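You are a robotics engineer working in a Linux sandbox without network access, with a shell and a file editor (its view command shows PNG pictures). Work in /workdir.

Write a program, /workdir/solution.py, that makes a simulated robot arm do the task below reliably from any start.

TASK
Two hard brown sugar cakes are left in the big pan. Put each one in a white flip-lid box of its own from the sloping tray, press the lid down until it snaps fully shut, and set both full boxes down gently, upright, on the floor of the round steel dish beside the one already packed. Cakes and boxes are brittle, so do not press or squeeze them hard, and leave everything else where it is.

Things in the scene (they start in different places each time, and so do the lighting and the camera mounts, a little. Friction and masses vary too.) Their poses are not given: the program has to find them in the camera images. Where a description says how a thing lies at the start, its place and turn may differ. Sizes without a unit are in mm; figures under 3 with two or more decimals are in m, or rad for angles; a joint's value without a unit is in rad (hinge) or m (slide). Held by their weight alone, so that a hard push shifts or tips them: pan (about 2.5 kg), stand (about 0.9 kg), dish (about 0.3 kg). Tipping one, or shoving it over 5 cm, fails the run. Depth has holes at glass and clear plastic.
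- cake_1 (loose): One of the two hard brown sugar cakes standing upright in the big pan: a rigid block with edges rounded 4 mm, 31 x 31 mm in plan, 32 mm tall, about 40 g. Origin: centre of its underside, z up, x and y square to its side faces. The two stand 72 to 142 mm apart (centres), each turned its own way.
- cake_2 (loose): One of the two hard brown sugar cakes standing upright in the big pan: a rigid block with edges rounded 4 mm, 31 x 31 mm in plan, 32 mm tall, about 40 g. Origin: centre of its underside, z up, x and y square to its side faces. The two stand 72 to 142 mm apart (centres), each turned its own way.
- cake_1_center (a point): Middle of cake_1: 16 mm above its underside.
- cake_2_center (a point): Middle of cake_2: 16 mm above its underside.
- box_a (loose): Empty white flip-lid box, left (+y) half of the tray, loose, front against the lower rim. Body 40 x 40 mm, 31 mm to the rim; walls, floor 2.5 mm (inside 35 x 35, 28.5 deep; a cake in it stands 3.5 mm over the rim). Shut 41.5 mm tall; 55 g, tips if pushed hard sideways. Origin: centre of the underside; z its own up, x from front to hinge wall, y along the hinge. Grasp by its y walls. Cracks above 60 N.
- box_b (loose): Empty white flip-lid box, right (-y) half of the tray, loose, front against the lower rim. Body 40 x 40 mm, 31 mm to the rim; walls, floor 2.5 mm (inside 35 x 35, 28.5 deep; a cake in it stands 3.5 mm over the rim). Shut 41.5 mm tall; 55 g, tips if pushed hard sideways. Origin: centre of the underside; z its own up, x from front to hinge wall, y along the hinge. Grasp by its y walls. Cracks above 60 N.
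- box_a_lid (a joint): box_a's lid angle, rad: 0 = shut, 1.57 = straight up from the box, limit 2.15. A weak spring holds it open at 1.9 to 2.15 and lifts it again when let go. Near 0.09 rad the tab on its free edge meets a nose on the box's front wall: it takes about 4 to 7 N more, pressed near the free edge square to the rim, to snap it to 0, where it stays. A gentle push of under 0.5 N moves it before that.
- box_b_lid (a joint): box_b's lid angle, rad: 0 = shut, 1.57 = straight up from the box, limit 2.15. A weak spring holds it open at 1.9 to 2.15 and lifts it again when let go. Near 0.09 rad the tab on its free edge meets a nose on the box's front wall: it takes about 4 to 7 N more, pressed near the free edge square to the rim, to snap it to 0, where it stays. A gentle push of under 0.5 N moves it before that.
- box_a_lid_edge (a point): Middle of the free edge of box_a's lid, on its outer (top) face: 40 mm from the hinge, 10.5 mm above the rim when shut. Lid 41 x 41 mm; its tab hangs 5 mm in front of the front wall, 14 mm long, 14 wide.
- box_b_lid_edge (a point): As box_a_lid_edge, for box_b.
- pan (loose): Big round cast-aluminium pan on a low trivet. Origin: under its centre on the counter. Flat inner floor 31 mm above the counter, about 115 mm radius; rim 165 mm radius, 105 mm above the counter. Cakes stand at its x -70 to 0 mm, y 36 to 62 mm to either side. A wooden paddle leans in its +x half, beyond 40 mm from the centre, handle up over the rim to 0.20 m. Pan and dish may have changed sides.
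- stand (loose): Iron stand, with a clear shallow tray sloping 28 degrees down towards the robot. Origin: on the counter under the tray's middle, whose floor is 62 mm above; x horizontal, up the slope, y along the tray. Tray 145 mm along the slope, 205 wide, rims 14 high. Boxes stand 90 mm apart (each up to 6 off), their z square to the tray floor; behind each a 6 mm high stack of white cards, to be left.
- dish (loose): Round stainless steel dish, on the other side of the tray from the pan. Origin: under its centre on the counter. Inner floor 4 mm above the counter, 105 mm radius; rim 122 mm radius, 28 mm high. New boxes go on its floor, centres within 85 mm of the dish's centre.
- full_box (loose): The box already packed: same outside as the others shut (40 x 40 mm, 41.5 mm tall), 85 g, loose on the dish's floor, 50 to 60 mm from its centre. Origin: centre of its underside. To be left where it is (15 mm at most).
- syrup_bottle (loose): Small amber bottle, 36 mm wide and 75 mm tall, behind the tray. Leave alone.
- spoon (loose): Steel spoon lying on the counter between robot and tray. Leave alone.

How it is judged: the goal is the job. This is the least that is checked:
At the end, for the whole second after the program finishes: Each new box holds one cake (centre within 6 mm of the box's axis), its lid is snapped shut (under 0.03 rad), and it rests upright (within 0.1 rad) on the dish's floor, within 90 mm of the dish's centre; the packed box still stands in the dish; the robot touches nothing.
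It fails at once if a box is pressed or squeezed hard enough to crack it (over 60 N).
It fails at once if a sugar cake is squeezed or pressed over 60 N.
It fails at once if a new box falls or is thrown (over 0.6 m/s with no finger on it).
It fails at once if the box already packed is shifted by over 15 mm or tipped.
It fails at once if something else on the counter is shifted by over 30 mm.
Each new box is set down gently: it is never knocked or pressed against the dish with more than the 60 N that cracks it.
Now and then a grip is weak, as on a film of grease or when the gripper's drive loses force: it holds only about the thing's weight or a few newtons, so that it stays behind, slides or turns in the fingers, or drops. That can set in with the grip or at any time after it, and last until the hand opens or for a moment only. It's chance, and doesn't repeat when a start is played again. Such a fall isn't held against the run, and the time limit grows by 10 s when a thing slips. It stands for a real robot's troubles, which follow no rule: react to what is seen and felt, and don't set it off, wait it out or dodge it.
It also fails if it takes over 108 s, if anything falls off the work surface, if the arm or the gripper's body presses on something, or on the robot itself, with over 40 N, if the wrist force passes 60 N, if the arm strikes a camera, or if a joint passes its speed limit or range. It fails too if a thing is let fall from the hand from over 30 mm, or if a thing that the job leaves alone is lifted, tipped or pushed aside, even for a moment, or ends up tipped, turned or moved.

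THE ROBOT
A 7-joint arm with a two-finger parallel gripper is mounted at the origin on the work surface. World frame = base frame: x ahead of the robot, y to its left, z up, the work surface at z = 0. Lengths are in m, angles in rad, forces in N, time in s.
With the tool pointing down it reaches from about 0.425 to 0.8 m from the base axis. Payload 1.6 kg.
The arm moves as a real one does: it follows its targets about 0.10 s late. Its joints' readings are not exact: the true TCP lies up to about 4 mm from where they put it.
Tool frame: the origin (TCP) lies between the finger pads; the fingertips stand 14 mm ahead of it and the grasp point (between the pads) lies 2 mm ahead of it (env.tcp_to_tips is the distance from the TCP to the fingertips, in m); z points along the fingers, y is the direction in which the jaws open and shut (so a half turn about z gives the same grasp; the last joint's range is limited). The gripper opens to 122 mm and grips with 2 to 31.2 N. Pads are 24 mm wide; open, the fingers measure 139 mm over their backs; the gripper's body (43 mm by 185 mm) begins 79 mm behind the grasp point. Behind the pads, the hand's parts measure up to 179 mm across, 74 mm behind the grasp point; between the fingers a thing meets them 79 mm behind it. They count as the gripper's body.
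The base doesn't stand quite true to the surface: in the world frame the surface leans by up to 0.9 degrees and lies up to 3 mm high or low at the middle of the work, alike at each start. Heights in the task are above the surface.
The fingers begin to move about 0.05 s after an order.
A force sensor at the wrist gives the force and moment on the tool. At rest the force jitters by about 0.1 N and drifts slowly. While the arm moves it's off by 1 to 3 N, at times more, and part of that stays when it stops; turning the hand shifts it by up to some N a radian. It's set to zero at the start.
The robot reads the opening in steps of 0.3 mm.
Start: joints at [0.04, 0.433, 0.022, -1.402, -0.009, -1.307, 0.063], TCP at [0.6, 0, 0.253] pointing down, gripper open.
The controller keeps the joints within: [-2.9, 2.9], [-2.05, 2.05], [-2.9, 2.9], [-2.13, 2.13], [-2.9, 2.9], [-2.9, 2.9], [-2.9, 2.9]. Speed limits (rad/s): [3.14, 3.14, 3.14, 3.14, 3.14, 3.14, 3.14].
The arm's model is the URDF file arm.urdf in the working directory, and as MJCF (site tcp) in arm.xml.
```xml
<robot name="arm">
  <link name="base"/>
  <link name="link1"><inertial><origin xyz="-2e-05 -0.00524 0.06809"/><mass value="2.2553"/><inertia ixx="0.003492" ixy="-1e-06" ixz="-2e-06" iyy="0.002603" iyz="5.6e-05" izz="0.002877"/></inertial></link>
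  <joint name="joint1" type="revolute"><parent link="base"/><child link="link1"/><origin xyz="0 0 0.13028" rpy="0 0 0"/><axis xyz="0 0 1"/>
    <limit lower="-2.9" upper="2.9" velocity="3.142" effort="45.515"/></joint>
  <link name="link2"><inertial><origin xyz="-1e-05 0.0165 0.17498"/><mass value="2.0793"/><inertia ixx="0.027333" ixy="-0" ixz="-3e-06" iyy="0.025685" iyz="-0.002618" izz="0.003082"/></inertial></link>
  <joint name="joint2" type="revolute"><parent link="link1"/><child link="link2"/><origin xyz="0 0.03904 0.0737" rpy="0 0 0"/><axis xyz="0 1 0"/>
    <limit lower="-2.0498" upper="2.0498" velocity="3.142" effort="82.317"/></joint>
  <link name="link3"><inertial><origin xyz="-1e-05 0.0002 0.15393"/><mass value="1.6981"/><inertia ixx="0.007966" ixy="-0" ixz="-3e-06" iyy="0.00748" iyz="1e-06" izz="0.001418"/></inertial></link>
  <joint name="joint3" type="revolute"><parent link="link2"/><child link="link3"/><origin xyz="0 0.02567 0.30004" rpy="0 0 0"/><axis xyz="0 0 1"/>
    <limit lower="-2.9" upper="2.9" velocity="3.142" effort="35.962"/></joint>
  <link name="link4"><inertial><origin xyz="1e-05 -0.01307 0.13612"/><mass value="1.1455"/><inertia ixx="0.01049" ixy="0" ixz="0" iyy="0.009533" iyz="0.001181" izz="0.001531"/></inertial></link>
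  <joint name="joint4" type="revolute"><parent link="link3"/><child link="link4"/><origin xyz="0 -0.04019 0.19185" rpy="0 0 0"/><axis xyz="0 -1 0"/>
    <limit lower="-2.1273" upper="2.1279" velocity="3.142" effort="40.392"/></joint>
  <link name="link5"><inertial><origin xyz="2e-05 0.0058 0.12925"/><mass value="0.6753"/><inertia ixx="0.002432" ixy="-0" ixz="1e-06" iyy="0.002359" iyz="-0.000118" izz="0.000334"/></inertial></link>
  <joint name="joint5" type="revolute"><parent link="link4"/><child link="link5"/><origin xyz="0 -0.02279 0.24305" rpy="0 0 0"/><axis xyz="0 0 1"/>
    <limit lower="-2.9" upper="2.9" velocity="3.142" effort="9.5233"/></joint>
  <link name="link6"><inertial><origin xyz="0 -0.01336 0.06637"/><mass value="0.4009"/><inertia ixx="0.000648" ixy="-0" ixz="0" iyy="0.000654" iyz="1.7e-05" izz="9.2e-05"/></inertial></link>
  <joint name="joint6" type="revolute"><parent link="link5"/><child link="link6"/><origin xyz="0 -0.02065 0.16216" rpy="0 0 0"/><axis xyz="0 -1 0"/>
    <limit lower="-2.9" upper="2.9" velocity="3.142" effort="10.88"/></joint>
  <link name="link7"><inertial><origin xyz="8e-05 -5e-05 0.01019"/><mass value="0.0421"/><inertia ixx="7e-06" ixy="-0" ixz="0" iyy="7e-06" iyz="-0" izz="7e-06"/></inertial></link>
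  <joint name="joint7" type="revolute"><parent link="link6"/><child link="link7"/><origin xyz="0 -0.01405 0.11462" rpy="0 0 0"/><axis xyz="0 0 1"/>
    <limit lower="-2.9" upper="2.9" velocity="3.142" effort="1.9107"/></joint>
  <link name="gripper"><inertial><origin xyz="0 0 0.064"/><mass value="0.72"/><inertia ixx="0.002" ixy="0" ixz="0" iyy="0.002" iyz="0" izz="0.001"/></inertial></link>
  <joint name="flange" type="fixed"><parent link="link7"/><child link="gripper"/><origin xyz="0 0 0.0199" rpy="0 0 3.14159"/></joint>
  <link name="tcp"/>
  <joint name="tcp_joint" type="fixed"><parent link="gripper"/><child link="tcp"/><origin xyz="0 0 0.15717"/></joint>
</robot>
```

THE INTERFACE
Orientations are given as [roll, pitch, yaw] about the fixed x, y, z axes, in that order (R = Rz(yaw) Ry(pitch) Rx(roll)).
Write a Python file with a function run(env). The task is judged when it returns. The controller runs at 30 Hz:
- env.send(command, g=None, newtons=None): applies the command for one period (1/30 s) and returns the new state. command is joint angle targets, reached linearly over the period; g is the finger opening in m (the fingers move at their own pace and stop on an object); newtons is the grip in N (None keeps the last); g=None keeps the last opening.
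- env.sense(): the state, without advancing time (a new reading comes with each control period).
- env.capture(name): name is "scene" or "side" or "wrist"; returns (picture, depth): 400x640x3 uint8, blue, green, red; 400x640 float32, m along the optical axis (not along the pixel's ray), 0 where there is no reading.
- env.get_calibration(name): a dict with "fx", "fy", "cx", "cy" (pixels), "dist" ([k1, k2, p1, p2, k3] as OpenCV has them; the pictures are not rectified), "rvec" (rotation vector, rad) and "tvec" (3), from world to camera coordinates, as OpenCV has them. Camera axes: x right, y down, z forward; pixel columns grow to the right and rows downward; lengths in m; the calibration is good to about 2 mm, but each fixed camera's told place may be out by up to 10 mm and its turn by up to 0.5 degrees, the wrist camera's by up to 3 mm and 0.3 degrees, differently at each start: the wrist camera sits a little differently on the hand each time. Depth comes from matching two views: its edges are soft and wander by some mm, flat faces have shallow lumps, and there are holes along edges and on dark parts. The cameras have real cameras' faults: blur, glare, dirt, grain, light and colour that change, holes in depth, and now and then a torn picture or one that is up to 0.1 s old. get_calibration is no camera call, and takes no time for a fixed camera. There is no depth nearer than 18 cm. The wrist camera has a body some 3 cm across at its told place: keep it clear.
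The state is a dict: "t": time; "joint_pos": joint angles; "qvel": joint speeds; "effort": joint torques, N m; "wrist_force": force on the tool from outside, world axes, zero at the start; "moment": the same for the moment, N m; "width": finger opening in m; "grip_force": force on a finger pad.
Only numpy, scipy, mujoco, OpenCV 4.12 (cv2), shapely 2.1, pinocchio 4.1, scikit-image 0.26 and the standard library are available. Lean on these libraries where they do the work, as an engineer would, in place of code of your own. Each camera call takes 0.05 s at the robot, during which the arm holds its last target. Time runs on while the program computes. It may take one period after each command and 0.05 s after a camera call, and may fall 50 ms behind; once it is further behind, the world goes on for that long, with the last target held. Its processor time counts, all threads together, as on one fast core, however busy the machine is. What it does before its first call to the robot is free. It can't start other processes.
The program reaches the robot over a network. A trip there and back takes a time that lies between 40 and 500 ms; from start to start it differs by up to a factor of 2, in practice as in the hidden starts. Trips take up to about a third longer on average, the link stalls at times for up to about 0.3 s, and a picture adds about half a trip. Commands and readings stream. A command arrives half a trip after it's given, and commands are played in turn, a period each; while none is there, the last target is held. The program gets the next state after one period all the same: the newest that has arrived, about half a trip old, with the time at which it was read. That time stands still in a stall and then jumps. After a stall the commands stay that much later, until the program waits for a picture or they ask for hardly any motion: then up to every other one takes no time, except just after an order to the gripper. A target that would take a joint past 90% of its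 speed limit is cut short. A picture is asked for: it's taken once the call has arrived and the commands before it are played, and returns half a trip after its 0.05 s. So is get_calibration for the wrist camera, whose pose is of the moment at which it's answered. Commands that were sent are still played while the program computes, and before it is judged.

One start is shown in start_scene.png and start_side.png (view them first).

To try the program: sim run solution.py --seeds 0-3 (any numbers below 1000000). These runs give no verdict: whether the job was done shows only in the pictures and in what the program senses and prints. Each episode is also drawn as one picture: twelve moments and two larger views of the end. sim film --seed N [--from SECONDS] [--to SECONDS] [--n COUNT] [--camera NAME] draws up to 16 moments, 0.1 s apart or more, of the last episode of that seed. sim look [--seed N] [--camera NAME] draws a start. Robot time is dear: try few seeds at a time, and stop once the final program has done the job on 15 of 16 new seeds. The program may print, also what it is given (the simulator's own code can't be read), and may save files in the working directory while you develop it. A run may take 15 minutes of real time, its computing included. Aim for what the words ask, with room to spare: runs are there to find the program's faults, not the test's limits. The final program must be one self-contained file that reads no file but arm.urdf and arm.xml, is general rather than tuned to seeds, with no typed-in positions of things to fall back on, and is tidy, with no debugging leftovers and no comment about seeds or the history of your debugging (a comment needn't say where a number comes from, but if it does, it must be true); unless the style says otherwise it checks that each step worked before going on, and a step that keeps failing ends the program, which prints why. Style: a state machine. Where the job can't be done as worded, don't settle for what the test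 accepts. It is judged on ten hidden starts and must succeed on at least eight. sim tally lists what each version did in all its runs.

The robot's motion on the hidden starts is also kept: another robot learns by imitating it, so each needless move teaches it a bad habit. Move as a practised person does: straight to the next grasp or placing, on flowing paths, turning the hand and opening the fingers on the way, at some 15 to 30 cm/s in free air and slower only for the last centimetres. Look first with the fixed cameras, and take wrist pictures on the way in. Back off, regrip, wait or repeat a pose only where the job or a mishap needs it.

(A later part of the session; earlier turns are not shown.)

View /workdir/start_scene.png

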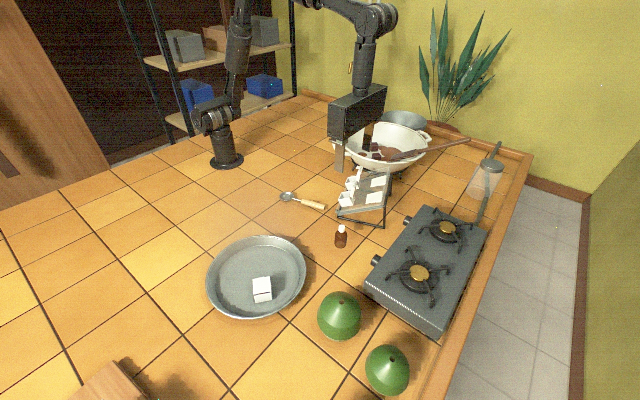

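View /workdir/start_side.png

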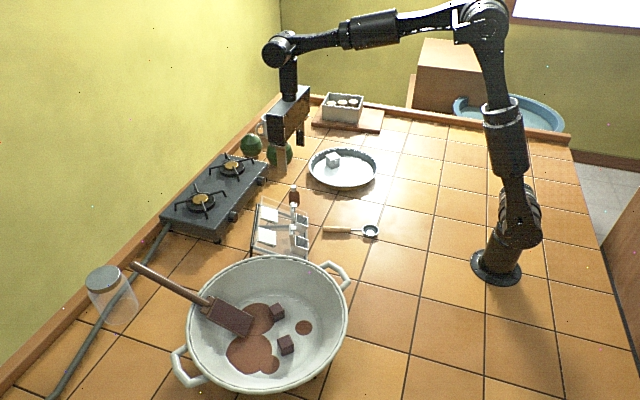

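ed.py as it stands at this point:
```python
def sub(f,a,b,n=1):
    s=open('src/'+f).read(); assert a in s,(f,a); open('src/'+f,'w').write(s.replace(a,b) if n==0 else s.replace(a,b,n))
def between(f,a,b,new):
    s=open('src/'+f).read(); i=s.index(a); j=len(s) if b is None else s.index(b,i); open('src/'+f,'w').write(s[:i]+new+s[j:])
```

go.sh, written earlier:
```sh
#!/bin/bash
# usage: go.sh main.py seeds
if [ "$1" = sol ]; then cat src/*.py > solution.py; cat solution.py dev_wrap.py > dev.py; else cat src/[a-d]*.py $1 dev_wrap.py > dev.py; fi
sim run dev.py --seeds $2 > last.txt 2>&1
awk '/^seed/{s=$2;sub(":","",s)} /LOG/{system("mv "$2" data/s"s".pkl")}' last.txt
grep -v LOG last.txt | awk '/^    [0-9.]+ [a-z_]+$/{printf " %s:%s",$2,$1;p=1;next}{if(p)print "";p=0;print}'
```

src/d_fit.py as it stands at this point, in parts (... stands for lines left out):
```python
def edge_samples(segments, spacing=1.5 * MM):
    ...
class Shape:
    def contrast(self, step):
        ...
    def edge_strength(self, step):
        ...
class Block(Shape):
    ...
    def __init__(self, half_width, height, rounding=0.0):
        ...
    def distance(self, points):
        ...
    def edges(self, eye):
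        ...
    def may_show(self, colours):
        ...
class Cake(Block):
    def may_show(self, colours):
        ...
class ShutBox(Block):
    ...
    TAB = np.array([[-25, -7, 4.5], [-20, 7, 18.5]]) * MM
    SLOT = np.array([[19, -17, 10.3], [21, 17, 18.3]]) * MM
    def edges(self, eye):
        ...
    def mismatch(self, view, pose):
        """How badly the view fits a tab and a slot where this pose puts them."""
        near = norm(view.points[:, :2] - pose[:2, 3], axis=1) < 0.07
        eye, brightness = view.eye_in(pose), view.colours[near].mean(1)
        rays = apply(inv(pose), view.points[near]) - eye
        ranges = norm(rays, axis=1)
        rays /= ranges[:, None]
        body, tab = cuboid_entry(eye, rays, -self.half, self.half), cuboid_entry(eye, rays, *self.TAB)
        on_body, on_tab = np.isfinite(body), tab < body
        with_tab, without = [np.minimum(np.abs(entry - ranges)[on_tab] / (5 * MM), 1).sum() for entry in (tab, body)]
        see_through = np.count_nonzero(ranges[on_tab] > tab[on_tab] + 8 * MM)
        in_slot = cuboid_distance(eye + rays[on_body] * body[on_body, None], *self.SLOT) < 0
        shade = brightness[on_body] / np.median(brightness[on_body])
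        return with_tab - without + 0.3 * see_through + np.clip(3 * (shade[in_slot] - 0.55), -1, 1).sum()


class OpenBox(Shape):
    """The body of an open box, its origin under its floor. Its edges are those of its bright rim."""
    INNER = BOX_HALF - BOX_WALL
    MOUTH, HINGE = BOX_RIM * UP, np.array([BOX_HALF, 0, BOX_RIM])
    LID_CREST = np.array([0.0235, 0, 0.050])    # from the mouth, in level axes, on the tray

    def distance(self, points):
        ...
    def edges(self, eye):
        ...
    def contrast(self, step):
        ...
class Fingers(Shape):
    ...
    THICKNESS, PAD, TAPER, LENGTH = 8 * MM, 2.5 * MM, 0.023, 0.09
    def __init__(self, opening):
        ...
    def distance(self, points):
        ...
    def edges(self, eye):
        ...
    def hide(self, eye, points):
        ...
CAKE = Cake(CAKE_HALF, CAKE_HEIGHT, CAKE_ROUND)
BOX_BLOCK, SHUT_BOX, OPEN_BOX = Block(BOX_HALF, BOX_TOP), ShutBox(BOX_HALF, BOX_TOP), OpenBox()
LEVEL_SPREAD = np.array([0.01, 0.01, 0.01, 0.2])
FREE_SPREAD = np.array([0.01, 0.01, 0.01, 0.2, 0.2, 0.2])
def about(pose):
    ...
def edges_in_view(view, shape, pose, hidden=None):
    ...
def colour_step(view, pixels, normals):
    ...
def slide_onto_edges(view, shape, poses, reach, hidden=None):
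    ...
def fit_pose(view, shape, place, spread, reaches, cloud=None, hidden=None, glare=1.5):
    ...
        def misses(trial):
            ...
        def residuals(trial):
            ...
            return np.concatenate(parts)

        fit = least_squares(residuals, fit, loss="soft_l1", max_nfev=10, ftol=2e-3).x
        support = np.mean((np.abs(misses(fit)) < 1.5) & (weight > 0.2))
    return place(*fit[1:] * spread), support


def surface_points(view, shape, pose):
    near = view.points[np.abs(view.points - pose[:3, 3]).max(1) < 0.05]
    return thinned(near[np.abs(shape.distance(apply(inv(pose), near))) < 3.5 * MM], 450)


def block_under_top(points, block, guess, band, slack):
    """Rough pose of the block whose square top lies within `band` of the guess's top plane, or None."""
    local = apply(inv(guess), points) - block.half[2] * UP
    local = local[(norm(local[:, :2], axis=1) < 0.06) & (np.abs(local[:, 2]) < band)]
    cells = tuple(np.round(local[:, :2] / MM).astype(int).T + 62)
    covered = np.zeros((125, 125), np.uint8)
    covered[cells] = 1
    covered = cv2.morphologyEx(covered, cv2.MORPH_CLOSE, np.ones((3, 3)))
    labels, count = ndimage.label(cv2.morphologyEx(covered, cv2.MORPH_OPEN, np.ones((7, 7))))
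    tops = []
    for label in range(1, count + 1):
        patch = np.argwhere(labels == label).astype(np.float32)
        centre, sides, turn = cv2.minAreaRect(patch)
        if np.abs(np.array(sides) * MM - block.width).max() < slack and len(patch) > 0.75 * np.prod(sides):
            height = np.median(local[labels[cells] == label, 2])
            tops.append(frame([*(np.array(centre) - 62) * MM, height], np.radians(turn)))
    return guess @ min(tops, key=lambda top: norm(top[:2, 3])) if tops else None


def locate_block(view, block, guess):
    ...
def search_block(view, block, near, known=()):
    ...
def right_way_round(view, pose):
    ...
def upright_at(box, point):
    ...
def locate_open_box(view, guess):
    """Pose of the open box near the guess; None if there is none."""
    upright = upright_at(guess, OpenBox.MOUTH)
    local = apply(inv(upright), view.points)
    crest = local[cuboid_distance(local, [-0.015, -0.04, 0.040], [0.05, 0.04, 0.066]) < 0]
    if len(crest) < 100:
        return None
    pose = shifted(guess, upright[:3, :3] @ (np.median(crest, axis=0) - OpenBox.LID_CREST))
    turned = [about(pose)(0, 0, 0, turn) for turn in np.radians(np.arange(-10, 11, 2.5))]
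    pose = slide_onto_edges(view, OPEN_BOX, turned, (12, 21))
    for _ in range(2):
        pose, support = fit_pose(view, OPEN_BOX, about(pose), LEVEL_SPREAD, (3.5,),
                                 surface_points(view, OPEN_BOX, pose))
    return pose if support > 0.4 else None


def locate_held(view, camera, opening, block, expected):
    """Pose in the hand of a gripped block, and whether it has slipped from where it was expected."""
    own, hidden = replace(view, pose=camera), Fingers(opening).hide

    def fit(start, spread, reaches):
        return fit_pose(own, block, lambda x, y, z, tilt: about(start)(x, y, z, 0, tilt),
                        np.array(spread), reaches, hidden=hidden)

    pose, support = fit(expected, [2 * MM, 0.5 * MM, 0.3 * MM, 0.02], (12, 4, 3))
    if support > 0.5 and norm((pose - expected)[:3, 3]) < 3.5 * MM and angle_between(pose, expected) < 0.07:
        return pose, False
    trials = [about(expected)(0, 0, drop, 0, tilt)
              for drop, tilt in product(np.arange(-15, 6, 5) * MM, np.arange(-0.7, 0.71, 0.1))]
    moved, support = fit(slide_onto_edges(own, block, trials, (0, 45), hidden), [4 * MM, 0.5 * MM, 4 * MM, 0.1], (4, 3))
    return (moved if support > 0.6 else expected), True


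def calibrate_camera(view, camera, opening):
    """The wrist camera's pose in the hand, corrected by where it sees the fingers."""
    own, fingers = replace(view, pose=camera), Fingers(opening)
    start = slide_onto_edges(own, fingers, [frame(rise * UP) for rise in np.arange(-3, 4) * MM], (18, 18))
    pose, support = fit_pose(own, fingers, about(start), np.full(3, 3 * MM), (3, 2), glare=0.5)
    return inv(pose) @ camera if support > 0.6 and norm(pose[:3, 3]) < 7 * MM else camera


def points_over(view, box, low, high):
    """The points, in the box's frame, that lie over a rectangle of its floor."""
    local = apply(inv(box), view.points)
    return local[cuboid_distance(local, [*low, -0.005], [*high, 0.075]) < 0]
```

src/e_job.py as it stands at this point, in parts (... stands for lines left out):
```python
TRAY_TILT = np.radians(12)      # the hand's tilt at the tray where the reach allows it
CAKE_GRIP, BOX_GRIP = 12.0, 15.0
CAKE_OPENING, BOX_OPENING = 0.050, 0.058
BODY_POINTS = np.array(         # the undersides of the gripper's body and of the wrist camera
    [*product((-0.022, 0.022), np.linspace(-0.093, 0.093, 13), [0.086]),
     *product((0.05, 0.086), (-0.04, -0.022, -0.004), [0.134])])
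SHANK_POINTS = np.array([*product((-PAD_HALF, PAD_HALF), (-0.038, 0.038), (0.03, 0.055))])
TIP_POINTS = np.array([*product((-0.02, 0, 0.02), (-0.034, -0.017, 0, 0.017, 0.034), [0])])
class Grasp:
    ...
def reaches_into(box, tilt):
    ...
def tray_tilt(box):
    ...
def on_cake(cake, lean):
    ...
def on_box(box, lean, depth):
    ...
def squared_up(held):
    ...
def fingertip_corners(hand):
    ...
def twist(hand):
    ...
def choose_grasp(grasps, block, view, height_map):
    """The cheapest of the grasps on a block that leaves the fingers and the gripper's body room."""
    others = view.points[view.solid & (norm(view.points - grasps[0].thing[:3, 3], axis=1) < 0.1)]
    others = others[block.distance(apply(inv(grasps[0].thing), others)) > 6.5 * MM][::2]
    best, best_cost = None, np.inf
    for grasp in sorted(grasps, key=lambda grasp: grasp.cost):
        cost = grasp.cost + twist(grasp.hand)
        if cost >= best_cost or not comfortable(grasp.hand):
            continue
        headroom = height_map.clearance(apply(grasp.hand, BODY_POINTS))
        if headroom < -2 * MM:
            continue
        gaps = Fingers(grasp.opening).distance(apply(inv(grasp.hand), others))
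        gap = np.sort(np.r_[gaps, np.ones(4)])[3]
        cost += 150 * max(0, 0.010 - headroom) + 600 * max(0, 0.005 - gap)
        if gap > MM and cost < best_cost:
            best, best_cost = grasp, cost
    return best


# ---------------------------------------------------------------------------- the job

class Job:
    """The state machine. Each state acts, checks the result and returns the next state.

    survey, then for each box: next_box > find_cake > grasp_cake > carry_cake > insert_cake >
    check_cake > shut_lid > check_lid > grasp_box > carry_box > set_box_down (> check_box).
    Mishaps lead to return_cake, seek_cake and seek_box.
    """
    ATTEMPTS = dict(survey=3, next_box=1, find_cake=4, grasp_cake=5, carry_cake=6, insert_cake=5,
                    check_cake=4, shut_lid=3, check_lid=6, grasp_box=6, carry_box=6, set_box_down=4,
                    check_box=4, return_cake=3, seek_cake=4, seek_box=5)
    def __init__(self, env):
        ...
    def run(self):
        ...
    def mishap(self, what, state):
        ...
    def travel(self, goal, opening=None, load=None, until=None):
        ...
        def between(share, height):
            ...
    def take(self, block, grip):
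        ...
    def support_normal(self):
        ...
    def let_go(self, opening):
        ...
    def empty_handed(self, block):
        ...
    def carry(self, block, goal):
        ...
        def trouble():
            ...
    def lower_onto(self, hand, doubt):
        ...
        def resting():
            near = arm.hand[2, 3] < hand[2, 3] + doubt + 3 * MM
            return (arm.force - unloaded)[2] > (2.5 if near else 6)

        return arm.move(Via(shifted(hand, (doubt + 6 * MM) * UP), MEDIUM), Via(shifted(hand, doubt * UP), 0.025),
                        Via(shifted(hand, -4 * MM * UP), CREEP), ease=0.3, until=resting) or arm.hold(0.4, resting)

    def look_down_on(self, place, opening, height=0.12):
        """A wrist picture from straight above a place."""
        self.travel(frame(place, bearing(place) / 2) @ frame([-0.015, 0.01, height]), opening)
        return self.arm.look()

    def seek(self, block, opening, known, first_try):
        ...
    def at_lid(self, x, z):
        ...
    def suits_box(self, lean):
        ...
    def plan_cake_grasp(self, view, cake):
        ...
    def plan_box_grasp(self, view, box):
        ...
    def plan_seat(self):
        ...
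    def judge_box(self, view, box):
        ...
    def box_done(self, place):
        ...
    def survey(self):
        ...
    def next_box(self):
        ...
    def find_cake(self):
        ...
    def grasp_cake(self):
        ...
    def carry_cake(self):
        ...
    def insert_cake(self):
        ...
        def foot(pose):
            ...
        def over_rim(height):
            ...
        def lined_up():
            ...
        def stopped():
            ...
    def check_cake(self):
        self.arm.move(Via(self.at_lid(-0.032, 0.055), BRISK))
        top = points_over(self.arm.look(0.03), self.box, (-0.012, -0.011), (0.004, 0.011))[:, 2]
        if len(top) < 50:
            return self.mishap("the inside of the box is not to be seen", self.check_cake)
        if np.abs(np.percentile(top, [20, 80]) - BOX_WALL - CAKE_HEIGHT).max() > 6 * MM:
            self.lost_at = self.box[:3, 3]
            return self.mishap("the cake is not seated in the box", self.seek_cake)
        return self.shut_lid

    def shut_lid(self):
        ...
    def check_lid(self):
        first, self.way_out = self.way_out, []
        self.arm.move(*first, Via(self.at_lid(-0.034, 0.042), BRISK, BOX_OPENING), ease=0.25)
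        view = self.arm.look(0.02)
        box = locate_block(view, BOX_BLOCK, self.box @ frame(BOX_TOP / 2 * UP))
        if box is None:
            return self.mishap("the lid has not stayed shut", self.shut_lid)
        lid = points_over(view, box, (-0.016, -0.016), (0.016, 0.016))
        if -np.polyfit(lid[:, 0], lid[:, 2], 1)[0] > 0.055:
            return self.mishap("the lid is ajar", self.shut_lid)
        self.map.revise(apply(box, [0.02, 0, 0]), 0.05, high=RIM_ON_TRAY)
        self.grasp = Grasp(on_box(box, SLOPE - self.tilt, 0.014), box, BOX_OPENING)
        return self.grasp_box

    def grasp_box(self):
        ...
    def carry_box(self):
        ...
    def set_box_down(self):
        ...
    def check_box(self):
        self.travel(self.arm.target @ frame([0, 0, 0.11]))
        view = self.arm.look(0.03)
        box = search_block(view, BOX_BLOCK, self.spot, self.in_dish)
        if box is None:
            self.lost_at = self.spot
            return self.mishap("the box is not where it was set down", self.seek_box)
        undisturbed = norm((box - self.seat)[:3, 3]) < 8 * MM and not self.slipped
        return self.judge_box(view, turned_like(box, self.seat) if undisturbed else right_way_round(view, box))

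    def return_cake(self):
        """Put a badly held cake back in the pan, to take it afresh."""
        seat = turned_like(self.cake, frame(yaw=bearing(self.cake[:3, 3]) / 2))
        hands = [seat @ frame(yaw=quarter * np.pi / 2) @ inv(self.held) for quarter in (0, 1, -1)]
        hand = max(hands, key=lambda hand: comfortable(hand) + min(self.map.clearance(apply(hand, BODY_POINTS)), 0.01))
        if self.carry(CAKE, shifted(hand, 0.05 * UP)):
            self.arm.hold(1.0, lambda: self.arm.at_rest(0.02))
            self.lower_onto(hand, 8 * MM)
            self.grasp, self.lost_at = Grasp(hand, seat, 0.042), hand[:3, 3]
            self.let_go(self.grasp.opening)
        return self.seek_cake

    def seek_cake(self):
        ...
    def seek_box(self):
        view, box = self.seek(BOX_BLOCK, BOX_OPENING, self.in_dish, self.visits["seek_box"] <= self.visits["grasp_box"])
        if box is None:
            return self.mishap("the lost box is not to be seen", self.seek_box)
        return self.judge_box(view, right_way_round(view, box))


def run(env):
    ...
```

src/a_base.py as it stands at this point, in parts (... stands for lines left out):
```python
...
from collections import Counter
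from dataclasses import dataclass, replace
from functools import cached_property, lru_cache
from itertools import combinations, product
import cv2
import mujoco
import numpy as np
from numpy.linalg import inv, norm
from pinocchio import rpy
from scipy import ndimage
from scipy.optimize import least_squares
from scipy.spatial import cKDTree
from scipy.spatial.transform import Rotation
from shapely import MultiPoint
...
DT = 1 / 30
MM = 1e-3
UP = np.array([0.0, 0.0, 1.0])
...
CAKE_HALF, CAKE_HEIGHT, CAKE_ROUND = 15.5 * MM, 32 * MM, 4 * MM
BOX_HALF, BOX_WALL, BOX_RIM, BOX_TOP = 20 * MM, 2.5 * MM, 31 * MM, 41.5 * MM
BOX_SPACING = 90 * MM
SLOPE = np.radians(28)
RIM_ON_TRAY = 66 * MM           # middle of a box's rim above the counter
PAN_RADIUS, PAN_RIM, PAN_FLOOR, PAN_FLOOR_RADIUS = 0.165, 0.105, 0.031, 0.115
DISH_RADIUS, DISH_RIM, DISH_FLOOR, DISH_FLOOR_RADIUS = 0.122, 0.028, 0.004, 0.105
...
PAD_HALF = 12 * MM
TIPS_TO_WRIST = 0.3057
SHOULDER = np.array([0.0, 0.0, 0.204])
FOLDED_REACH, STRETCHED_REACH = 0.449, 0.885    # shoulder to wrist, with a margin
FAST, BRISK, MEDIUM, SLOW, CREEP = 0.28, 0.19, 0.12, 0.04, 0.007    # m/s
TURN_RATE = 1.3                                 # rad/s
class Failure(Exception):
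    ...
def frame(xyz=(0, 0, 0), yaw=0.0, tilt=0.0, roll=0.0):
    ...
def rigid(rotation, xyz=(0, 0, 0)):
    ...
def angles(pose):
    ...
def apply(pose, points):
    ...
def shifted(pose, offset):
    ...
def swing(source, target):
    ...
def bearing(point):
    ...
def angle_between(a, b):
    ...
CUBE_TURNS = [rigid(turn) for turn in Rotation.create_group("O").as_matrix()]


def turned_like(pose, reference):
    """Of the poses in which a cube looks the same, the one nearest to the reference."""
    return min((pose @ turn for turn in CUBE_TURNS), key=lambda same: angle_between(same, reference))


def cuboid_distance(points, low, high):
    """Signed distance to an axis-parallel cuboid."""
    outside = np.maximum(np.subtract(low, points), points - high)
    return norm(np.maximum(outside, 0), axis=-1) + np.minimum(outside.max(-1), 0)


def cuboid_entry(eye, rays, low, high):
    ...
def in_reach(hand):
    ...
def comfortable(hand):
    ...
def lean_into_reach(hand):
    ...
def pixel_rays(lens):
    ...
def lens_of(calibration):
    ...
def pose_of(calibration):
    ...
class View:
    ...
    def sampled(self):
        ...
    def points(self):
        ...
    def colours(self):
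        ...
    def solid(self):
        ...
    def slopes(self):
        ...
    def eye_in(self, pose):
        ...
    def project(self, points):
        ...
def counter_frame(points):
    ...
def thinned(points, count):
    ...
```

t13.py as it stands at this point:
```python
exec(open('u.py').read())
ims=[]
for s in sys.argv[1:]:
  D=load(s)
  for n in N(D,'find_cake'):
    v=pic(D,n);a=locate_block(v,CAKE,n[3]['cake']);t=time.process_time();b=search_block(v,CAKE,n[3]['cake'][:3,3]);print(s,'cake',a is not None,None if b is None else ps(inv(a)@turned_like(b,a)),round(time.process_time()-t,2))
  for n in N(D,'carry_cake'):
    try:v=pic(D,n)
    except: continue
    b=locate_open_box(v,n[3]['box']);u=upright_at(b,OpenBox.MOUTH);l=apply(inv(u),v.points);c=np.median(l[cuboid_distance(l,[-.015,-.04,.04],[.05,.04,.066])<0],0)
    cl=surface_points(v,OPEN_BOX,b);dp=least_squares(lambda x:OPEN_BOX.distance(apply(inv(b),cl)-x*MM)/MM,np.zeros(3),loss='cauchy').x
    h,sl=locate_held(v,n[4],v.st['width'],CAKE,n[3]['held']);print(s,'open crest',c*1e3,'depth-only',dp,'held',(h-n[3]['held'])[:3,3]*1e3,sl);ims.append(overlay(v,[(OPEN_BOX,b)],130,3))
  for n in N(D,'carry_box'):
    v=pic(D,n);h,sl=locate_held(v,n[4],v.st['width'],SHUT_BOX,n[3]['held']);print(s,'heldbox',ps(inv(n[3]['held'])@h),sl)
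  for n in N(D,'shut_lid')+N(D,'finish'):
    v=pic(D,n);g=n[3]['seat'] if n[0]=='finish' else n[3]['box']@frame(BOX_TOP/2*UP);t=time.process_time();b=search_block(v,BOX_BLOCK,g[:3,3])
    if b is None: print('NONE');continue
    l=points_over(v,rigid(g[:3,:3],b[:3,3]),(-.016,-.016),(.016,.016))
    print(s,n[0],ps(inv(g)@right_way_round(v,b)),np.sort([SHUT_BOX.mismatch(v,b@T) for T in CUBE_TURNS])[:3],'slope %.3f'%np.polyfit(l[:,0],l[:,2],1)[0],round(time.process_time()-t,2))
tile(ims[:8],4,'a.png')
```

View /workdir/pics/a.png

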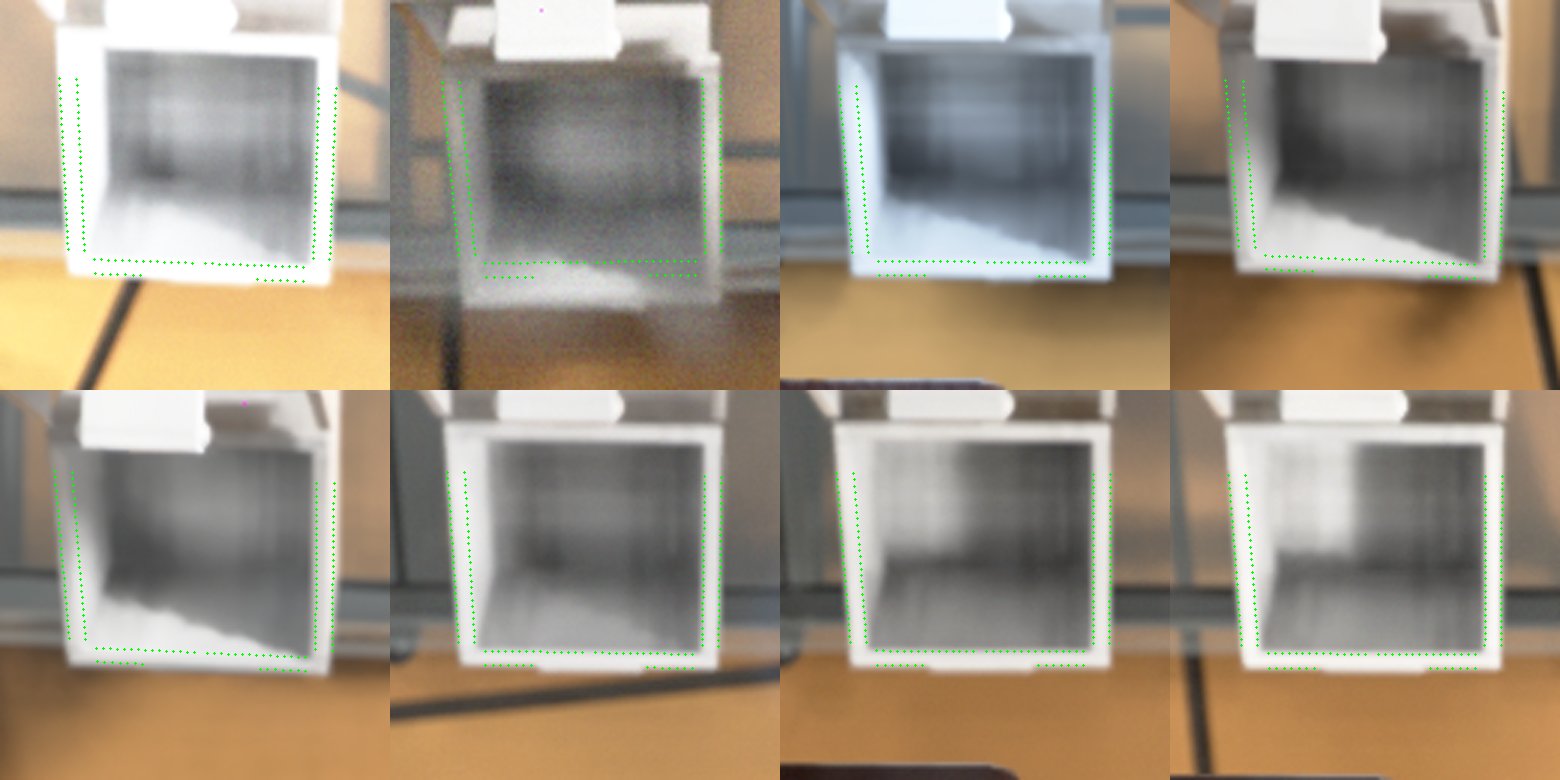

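```bash
cd /workdir; python - <<'E'
from ed import *
between('d_fit.py','    turned = [about(pose)','def locate_held','''    for margin in (8 * MM, 3.5 * MM):     # depth leads, as shadows and the tray's rim make false edges
        pose = fit_depth(OPEN_BOX, pose, surface_points(view, OPEN_BOX, pose, margin))
    pose, support = fit_pose(view, OPEN_BOX, about(pose), LEVEL_SPREAD, (3.5, 3), surface_points(view, OPEN_BOX, pose))
    return pose if support > 0.25 else None


''')
between('d_fit.py','def surface_points','def block_under_top','''def fit_depth(shape, pose, cloud):
    """The pose, shifted and turned about the vertical to lay the shape's surface on the cloud."""
    place = about(pose)

    def residuals(trial):
        return np.r_[trial, shape.distance(apply(inv(place(*trial * LEVEL_SPREAD)), cloud)) / MM]

    return place(*least_squares(residuals, np.zeros(4), loss="cauchy", max_nfev=15, ftol=1e-3).x * LEVEL_SPREAD)


def surface_points(view, shape, pose, margin=3.5 * MM):
    near = view.points[np.abs(view.points - pose[:3, 3]).max(1) < 0.05]
    return thinned(near[np.abs(shape.distance(apply(inv(pose), near))) < margin], 450)


''')
between('d_fit.py','        shade = ','class OpenBox','''        shade = brightness[on_body] / np.median(brightness[on_body])
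        recess = (ranges - body)[on_body] / (3 * MM)
        unlike_slot = np.clip(np.minimum(3 * (shade - 0.55), 1 - recess)[in_slot], -1, 1).sum()
        return with_tab - without + 0.3 * see_through + 0.5 * unlike_slot


''')
sub('d_fit.py','return local[cuboid_distance(local, [*low, -0.005], [*high, 0.075]) < 0]','return local[cuboid_distance(local, low, high) < 0]')
sub('d_fit.py','''def points_over(view, box, low, high):
    """The points, in the box's frame, that lie over a rectangle of its floor."""
    local = apply(inv(box), view.points)''','''def points_within(view, pose, low, high):
    """The view's points, in the frame of the pose, that lie between two corners."""
    local = apply(inv(pose), view.points)''')
sub('d_fit.py','''    local = apply(inv(upright), view.points)
    crest = local[cuboid_distance(local, [-0.015, -0.04, 0.040], [0.05, 0.04, 0.066]) < 0]
''','''    crest = points_within(view, upright, [-0.015, -0.04, 0.040], [0.05, 0.04, 0.066])
''')
sub('e_job.py','points_over(self.arm.look(0.03), self.box, (-0.012, -0.011), (0.004, 0.011))','points_within(self.arm.look(0.03), self.box, [-0.012, -0.011, -0.005], [0.004, 0.011, 0.075])')
sub('e_job.py','points_over(view, box, (-0.016, -0.016), (0.016, 0.016))','points_within(view, box @ frame(BOX_TOP / 2 * UP), [-0.016, -0.016, -0.003], [0.016, 0.016, 0.003])')
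between('e_job.py','    def look_down_on','    def seek(','''    def look_down_on(self, place, opening):
        """A wrist picture from straight above a place."""
        self.travel(frame(place, bearing(place) / 2) @ frame([-0.04, 0.022, 0.11], tilt=TRAY_TILT), opening)
        return self.arm.look()

''')
between('e_job.py','        box = search_block(view, BOX_BLOCK, self.spot','    def return_cake','''        box = search_block(view, BOX_BLOCK, self.spot, self.in_dish)
        if box is None or not hardly_moved(box, self.seat):
            self.lost_at = self.spot
            return self.mishap("the box is not as it was set down", self.seek_box)
        return self.judge_box(view, turned_like(box, self.seat))

''')
sub('e_job.py','''        return self.judge_box(view, right_way_round(view, box))
''','''        stayed = hardly_moved(box, self.grasp.thing)
        return self.judge_box(view, turned_like(box, self.grasp.thing) if stayed else right_way_round(view, box))
''')
sub('a_base.py','def cuboid_distance','''def hardly_moved(cube, before):
    return norm((cube - before)[:3, 3]) < 0.014 and angle_between(turned_like(cube, before), before) < 0.3


def cuboid_distance''')
E
sed -i 's/l=points_over(v,rigid(g\[:3,:3\],b\[:3,3\]),(-.016,-.016),(.016,.016))/l=points_within(v,rigid(g[:3,:3],b[:3,3])@frame(BOX_TOP\/2*UP),(-.016,-.016,-.003),(.016,.016,.003))/' t13.py; python t13.py 0 6 7 8 9 5 3 | grep -E 'open|shut_lid'
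cat > an.py <<'E'
exec(open('u.py').read())
np.set_printoptions(precision=1)
for s in sys.argv[1:]:
  D=load(s);L=D['log'];ns=D['notes'];H=[KIN.forward(l[3]['joint_pos']) for l in L];F=np.array([l[3]['wrist_force'] for l in L]);o=f'{s}: '
  for k,n in enumerate(ns):
    a,b=n[1],ns[k+1][1] if k+1<len(ns) else len(L);f=norm(F[a:b]-F[a-1],axis=1).max() if b>a else 0
    if n[0]=='insert_cake':
      ft=np.array([apply(inv(n[3]['box'])@h@n[3]['held'],[0,0,-.016])*1e3-[0,0,31] for h in H[a:b]]);i=np.argmax(ft[:,2]<0)
      o+=f"\n  held {(n[3]['held']-ns[k-1][3]['held'])[:2,3]*1e3} rim {ft[i,:2]} end {ft[-1]} F{f:.0f} {(b-a)/30:.1f}s"
    elif n[0] in('shut_lid','set_box_down','grasp_cake','grasp_box','check_cake'): o+=f' {n[0]} F{f:.0f}'
  w=[l[3]['t'] for i,l in enumerate(L) if i>20 and all(m[1]==0 for m in L[i-20:i+1]) and l[3]['width']>.025 and l[3]['grip_force']<.7*l[2]]
  print(o,'WEAK %.1f-%.1f'%(w[0],w[-1]) if w else '')
E
sed -i 's/grep -v LOG last.txt/grep -v -e LOG -e printed: -e drawn last.txt | sed "s\/(forces smoothed.*limit)\/\/"/' go.sh
./go.sh sol 6-9; python an.py 6 7 8 9
```

```text
0 open crest [23.64  0.2  49.93] depth-only [-0.18  0.32  0.36] held [-2.11 -0.14  3.32] True
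6 open crest [23.6  -0.03 49.96] depth-only [-0.46  0.39  0.44] held [-1.26  0.21 -0.11] False
7 open crest [24.29  0.52 49.94] depth-only [ 0.03  0.01 -0.08] held [-0.21  0.45  0.03] False
8 open crest [23.64  0.28 50.14] depth-only [-0.33  0.49  0.25] held [-0.65  0.1  -0.  ] False
8 open crest [23.59  0.44 49.86] depth-only [-0.47  0.88  0.33] held [-0.4   0.27  0.02] False
8 shut_lid [-1.49  0.42 -1.23] [0.16 0.36 0.65] [-53.19  -0.07   0.  ] slope 0.004 0.24
8 shut_lid [-0.52  0.65 -0.19] [0.27 0.6  0.64] [-85.17  -5.2    0.  ] slope -0.001 0.23
9 open crest [23.62 -0.87 50.17] depth-only [-0.19 -0.24  0.38] held [-1.05  0.01  0.  ] False
5 open crest [23.35 -0.26 50.  ] depth-only [0.08 0.45 0.28] held [-0.74  0.08 -0.01] False
5 open crest [23.85 -0.27 50.06] depth-only [0.02 0.05 0.29] held [-0.63  0.12 -0.02] False
5 shut_lid [-0.27  0.02 -0.11] [ 0.27 -0.11  0.43] [-97.26 -10.42  -2.8 ] slope 0.001 0.24
5 shut_lid [-0.34 -0.82 -0.43] [ 0.18 -0.07 -0.01] [-104.88   -5.88   -0.48] slope 0.004 0.22
3 open crest [23.94 -0.04 49.99] depth-only [-0.22  0.23  0.15] held [-0.19  0.44  0.03] False
3 open crest [24.24 -0.01 49.91] depth-only [-0.    0.48  0.1 ] held [-0.9   0.21 -0.02] False
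3 shut_lid [-0.57 -0.1  -0.74] [-0.16 -0.42  0.89] [-79.2   -2.53   0.  ] slope -0.001 0.27
3 shut_lid [-0.56 -0.   -0.23] [0.27 0.14 0.31] [-92.84  -3.9    0.  ] slope -0.001 0.2
seed 6: ran (48.19 s, 0.67 s of it while the program computed)
  peaks : {'wrist_N': 19.83, 'joint_speed': 0.28}
 survey:0.1 next_box:0.9 find_cake:0.9 grasp_cake:3.7 carry_cake:5.3 insert_cake:8.1 check_cake:10.0 shut_lid:11.2 check_lid:13.8 grasp_box:15.3 carry_box:16.8 set_box_down:19.6 next_box:21.4 find_cake:21.4 grasp_cake:26.8 carry_cake:28.4 insert_cake:31.3 check_cake:33.1 shut_lid:34.4 check_lid:36.9 grasp_box:38.5 carry_box:39.9 set_box_down:42.6 check_box:44.4
    Both boxes are packed, shut and standing in the dish.
    END t=46.2
seed 7: ran (49.83 s, 0.88 s of it while the program computed)
  peaks : {'wrist_N': 16.94, 'joint_speed': 0.31}
 survey:0.1 next_box:1.2 find_cake:1.2 grasp_cake:3.6 carry_cake:5.3 insert_cake:8.1 check_cake:10.3 shut_lid:11.7 check_lid:14.1 grasp_box:15.4 carry_box:16.7
    20.1 s: the box has moved in the fingers
 set_box_down:20.1 check_box:23.1 next_box:24.9 find_cake:24.9 grasp_cake:29.2 carry_cake:30.8 insert_cake:33.6 check_cake:35.4 shut_lid:36.6 check_lid:39.0 grasp_box:40.3 carry_box:41.6 set_box_down:44.3 check_box:46.0
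    Both boxes are packed, shut and standing in the dish.
    END t=47.8
seed 8: ran (86.54 s, 1.2 s of it while the program computed)
  peaks : {'wrist_N': 25.11, 'joint_speed': 0.34}
 survey:0.2 next_box:1.3 find_cake:1.3 grasp_cake:3.7 carry_cake:5.3 insert_cake:8.8
    14.9 s: the cake caught on the rim
 carry_cake:14.9 insert_cake:16.6 check_cake:20.9 shut_lid:22.4 check_lid:24.8 grasp_box:26.0 carry_box:27.5
    31.2 s: the box has moved in the fingers
 set_box_down:31.2 check_box:33.7 next_box:35.6 find_cake:35.6 grasp_cake:39.8 carry_cake:41.5 insert_cake:45.4
    51.3 s: the cake caught on the rim
 carry_cake:51.3 insert_cake:52.9
    57.3 s: the cake caught on the rim
 return_cake:57.3 seek_cake:62.3 grasp_cake:65.0 carry_cake:66.9 insert_cake:69.8 check_cake:71.6 shut_lid:72.9 check_lid:75.3 grasp_box:76.7 carry_box:78.1 set_box_down:80.7 check_box:82.5
    Both boxes are packed, shut and standing in the dish.
    END t=84.3
seed 9: ran (44.64 s, 0.74 s of it while the program computed)
  peaks : {'wrist_N': 16.49, 'joint_speed': 0.38}
 survey:0.1 next_box:1.0 find_cake:1.0 grasp_cake:3.2 carry_cake:4.8 insert_cake:7.6 check_cake:9.8 shut_lid:10.9 check_lid:13.3 grasp_box:14.6 carry_box:15.9 set_box_down:18.3 next_box:19.8 find_cake:19.8 grasp_cake:24.5 carry_cake:26.0 insert_cake:29.0 check_cake:30.9 shut_lid:32.0 check_lid:34.4 grasp_box:35.6 carry_box:37.0 set_box_down:39.4 check_box:41.0
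    Both boxes are packed, shut and standing in the dish.
    END t=42.7
4 run
6:  grasp_cake F2
  held [-1.1  0.2] rim [0.4 0.1] end [  0.    0.1 -16.5] F2 1.9s check_cake F2 shut_lid F9 grasp_box F2 set_box_down F8 grasp_cake F3
  held [-1.   0.3] rim [0.4 0. ] end [  0.    0.1 -14.6] F2 1.8s check_cake F2 shut_lid F9 grasp_box F2 set_box_down F6 
7:  grasp_cake F3
  held [0.  0.5] rim [0.2 0.2] end [ -0.1   0.  -15.4] F2 2.3s check_cake F3 shut_lid F8 grasp_box F2 set_box_down F6 grasp_cake F2
  held [-0.6  0.5] rim [0.4 0.1] end [  0.    0.1 -16.4] F2 1.9s check_cake F2 shut_lid F9 grasp_box F3 set_box_down F7 
8:  grasp_cake F2
  held [-0.6  0.2] rim [4.4 0.1] end [18.2 -0.6 -9.1] F26 6.1s
  held [-1.1  0.8] rim [0.3 0. ] end [ -0.4  -0.1 -15.7] F13 4.3s check_cake F2 shut_lid F9 grasp_box F2 set_box_down F6 grasp_cake F3
  held [-0.4  0.5] rim [5.1 1. ] end [17.  2. -6.] F25 6.0s
  held [-0.5  0.4] rim [0.1 0. ] end [-0.1 -0.5 -1.8] F11 4.4s grasp_cake F5
  held [0.5 0. ] rim [0.5 0.3] end [  0.1   0.1 -14.2] F2 1.8s check_cake F3 shut_lid F9 grasp_box F2 set_box_down F6 
9:  grasp_cake F2
  held [-0.9  0.1] rim [0.1 0.3] end [ -0.2   0.  -16.3] F2 2.2s check_cake F1 shut_lid F9 grasp_box F2 set_box_down F6 grasp_cake F3
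  held [-0.9  0.1] rim [ 0.4 -0.3] end [  0.    0.1 -16.8] F3 1.9s check_cake F2 shut_lid F9 grasp_box F2 set_box_down F7
```

```bash
cd /workdir; cat > t14.py <<'E'
exec(open('u.py').read())
D=load(8);n=N(D,'insert_cake')[0];b=inv(n[3]['box']);held=n[3]['held'];print(ps(n[3]['box']))
for q,g,_,st in D['log'][n[1]:n[1]+150:6]:
    print(round(st['t'],2),apply(b@KIN.forward(q)@held,[0,0,-.016])*1e3-[0,0,31],apply(b@KIN.forward(st['joint_pos'])@held,[0,0,-.016])*1e3-[0,0,31],b[:3,:3]@st['wrist_force'],q[[0,2,3]]*1e3)
ims=[]
for s in (7,8):
  D=load(s);n=N(D,'carry_box')[0];v=pic(D,n);o=replace(v,pose=n[4]);e=n[3]['held']
  p,su=fit_pose(o,SHUT_BOX,lambda x,y,z,t:about(e)(x,y,z,0,t),np.array([.002,.0005,.0003,.02]),(12,4,3),hidden=Fingers(v.st['width']).hide);h=locate_held(v,n[4],v.st['width'],SHUT_BOX,e)[0];print(ps(inv(e)@p),su,ps(inv(e)@h));ims.append(overlay(o,[(SHUT_BOX,e),(SHUT_BOX,h)],240,2))
for n,m in zip(N(D,'carry_cake'),N(D,'insert_cake')[:4]):
  v=pic(D,n);ims.append(cv2.resize(overlay(v,[(OPEN_BOX,m[3]['box']),(CAKE,v.hand@m[3]['held'])],360,2,centre=(270,200)),(480,480)))
tile(ims,3,'a.png')
E
python t14.py
```

View /workdir/pics/a.png

```text
[ 463.23 -155.1    38.01] [-14.67  28.68  -0.19]
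8.84 [15.67 -9.45 95.9 ] [ 15.02 -11.48  96.18] [-0.91  0.79 -0.39] [ -293.12     6.22 -2046.06]
9.03 [11.38 -8.75 82.79] [ 14.96 -11.65  96.17] [-0.82  0.99 -0.26] [ -298.12    16.17 -2060.35]
9.23 [ 4.26 -3.32 50.06] [ 12.16 -11.07  90.62] [-1.7   0.5  -0.03] [ -303.12    43.45 -2097.7 ]
9.43 [ 1.58 -0.02 23.35] [ 8.64 -7.25 69.05] [-1.94  0.74 -1.13] [ -308.12    63.18 -2115.  ]
9.62 [1.93 0.06 9.85] [ 1.53 -2.15 38.77] [-0.72  0.27  0.09] [ -313.12    70.17 -2115.  ]
9.84 [ 4.28 -0.03  6.38] [ 1.69 -0.27 15.85] [-0.39  1.31 -0.45] [ -318.12    76.29 -2115.  ]
10.05 [ 4.42 -0.03  5.82] [ 1.96 -0.13  5.5 ] [-1.28  0.82 -1.09] [ -323.12    82.12 -2115.  ]
10.24 [ 4.21 -0.01  4.9 ] [ 3.17 -0.12  5.24] [-1.05  0.97  0.13] [ -328.12    87.96 -2115.  ]
10.43 [ 4.54 -0.    4.54] [3.64 0.02 4.92] [-1.1   0.83  0.11] [ -333.12    93.81 -2115.  ]
10.64 [ 5.08 -0.    4.4 ] [ 4.16 -0.    4.63] [-0.76  0.59  0.18] [ -338.12    99.67 -2115.  ]
10.83 [5.71 0.   4.32] [4.51 0.02 4.33] [-1.07  0.5  -0.08] [ -343.12   105.52 -2115.  ]
11.02 [ 4.01  0.07 -2.29] [4.88 0.01 4.1 ] [-0.91  1.03 -0.27] [ -348.12   111.83 -2115.  ]
11.24 [ 4.84  0.03 -9.22] [3.73 0.23 1.92] [-1.86  1.05 -0.76] [ -353.12   118.51 -2115.  ]
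11.41 [  5.02   0.01 -15.63] [3.71 0.11 1.05] [-1.42  0.91 -0.28] [ -358.12   125.13 -2115.  ]
11.6 [ 8.75  0.08 -9.35] [ 3.93 -0.11 -2.54] [-0.64  1.93 12.94] [ -363.12   130.7  -2115.  ]
11.84 [9.8  0.04 3.31] [  5.15  -0.07 -13.33] [-0.7   0.71  0.45] [ -368.12   135.01 -2115.  ]
12.0 [10.12 -0.13  3.65] [  5.76  -0.25 -15.27] [-0.74  0.98 -0.24] [ -373.12   140.76 -2115.  ]
12.21 [10.6  -0.06  3.44] [ 6.95 -0.2  -5.14] [-1.76  1.01 -0.02] [ -378.12   146.61 -2115.  ]
12.44 [11.2  -0.03  3.37] [9.32 0.29 3.4 ] [-0.88  0.59 -0.03] [ -383.12   152.46 -2115.  ]
12.6 [11.85 -0.02  3.37] [9.58 0.23 3.34] [-1.12  0.41 -0.25] [ -388.12   158.3  -2115.  ]
12.78 [12.53 -0.01  3.38] [10.17  0.06  3.3 ] [-0.86  0.75 -0.25] [ -393.12   164.15 -2115.  ]
13.02 [13.22 -0.01  3.41] [10.88 -0.02  3.35] [-0.83  0.52 -0.59] [ -398.12   170.   -2115.  ]
13.25 [13.9  -0.01  3.44] [11.67 -0.02  3.36] [-1.22  0.92 -0.55] [ -403.12   175.84 -2115.  ]
13.4 [14.59 -0.01  3.48] [12.19 -0.01  3.38] [-1.19  0.62 -0.54] [ -408.12   181.69 -2115.  ]
13.63 [12.99  0.13 -2.25] [13.6  -0.01  3.44] [-0.84  0.72 -0.3 ] [ -413.12   188.11 -2115.  ]
[-0.23  0.13  0.07] [ 0.    1.66 -0.  ] 0.4819277108433735 [0. 0. 0.] [ 0. -0.  0.]
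[-0.75 -0.31  0.21] [ 0.    4.17 -0.  ] 0.7469879518072289 [ 1.79 -0.8   2.26] [ 0.  -0.8  0. ]
```

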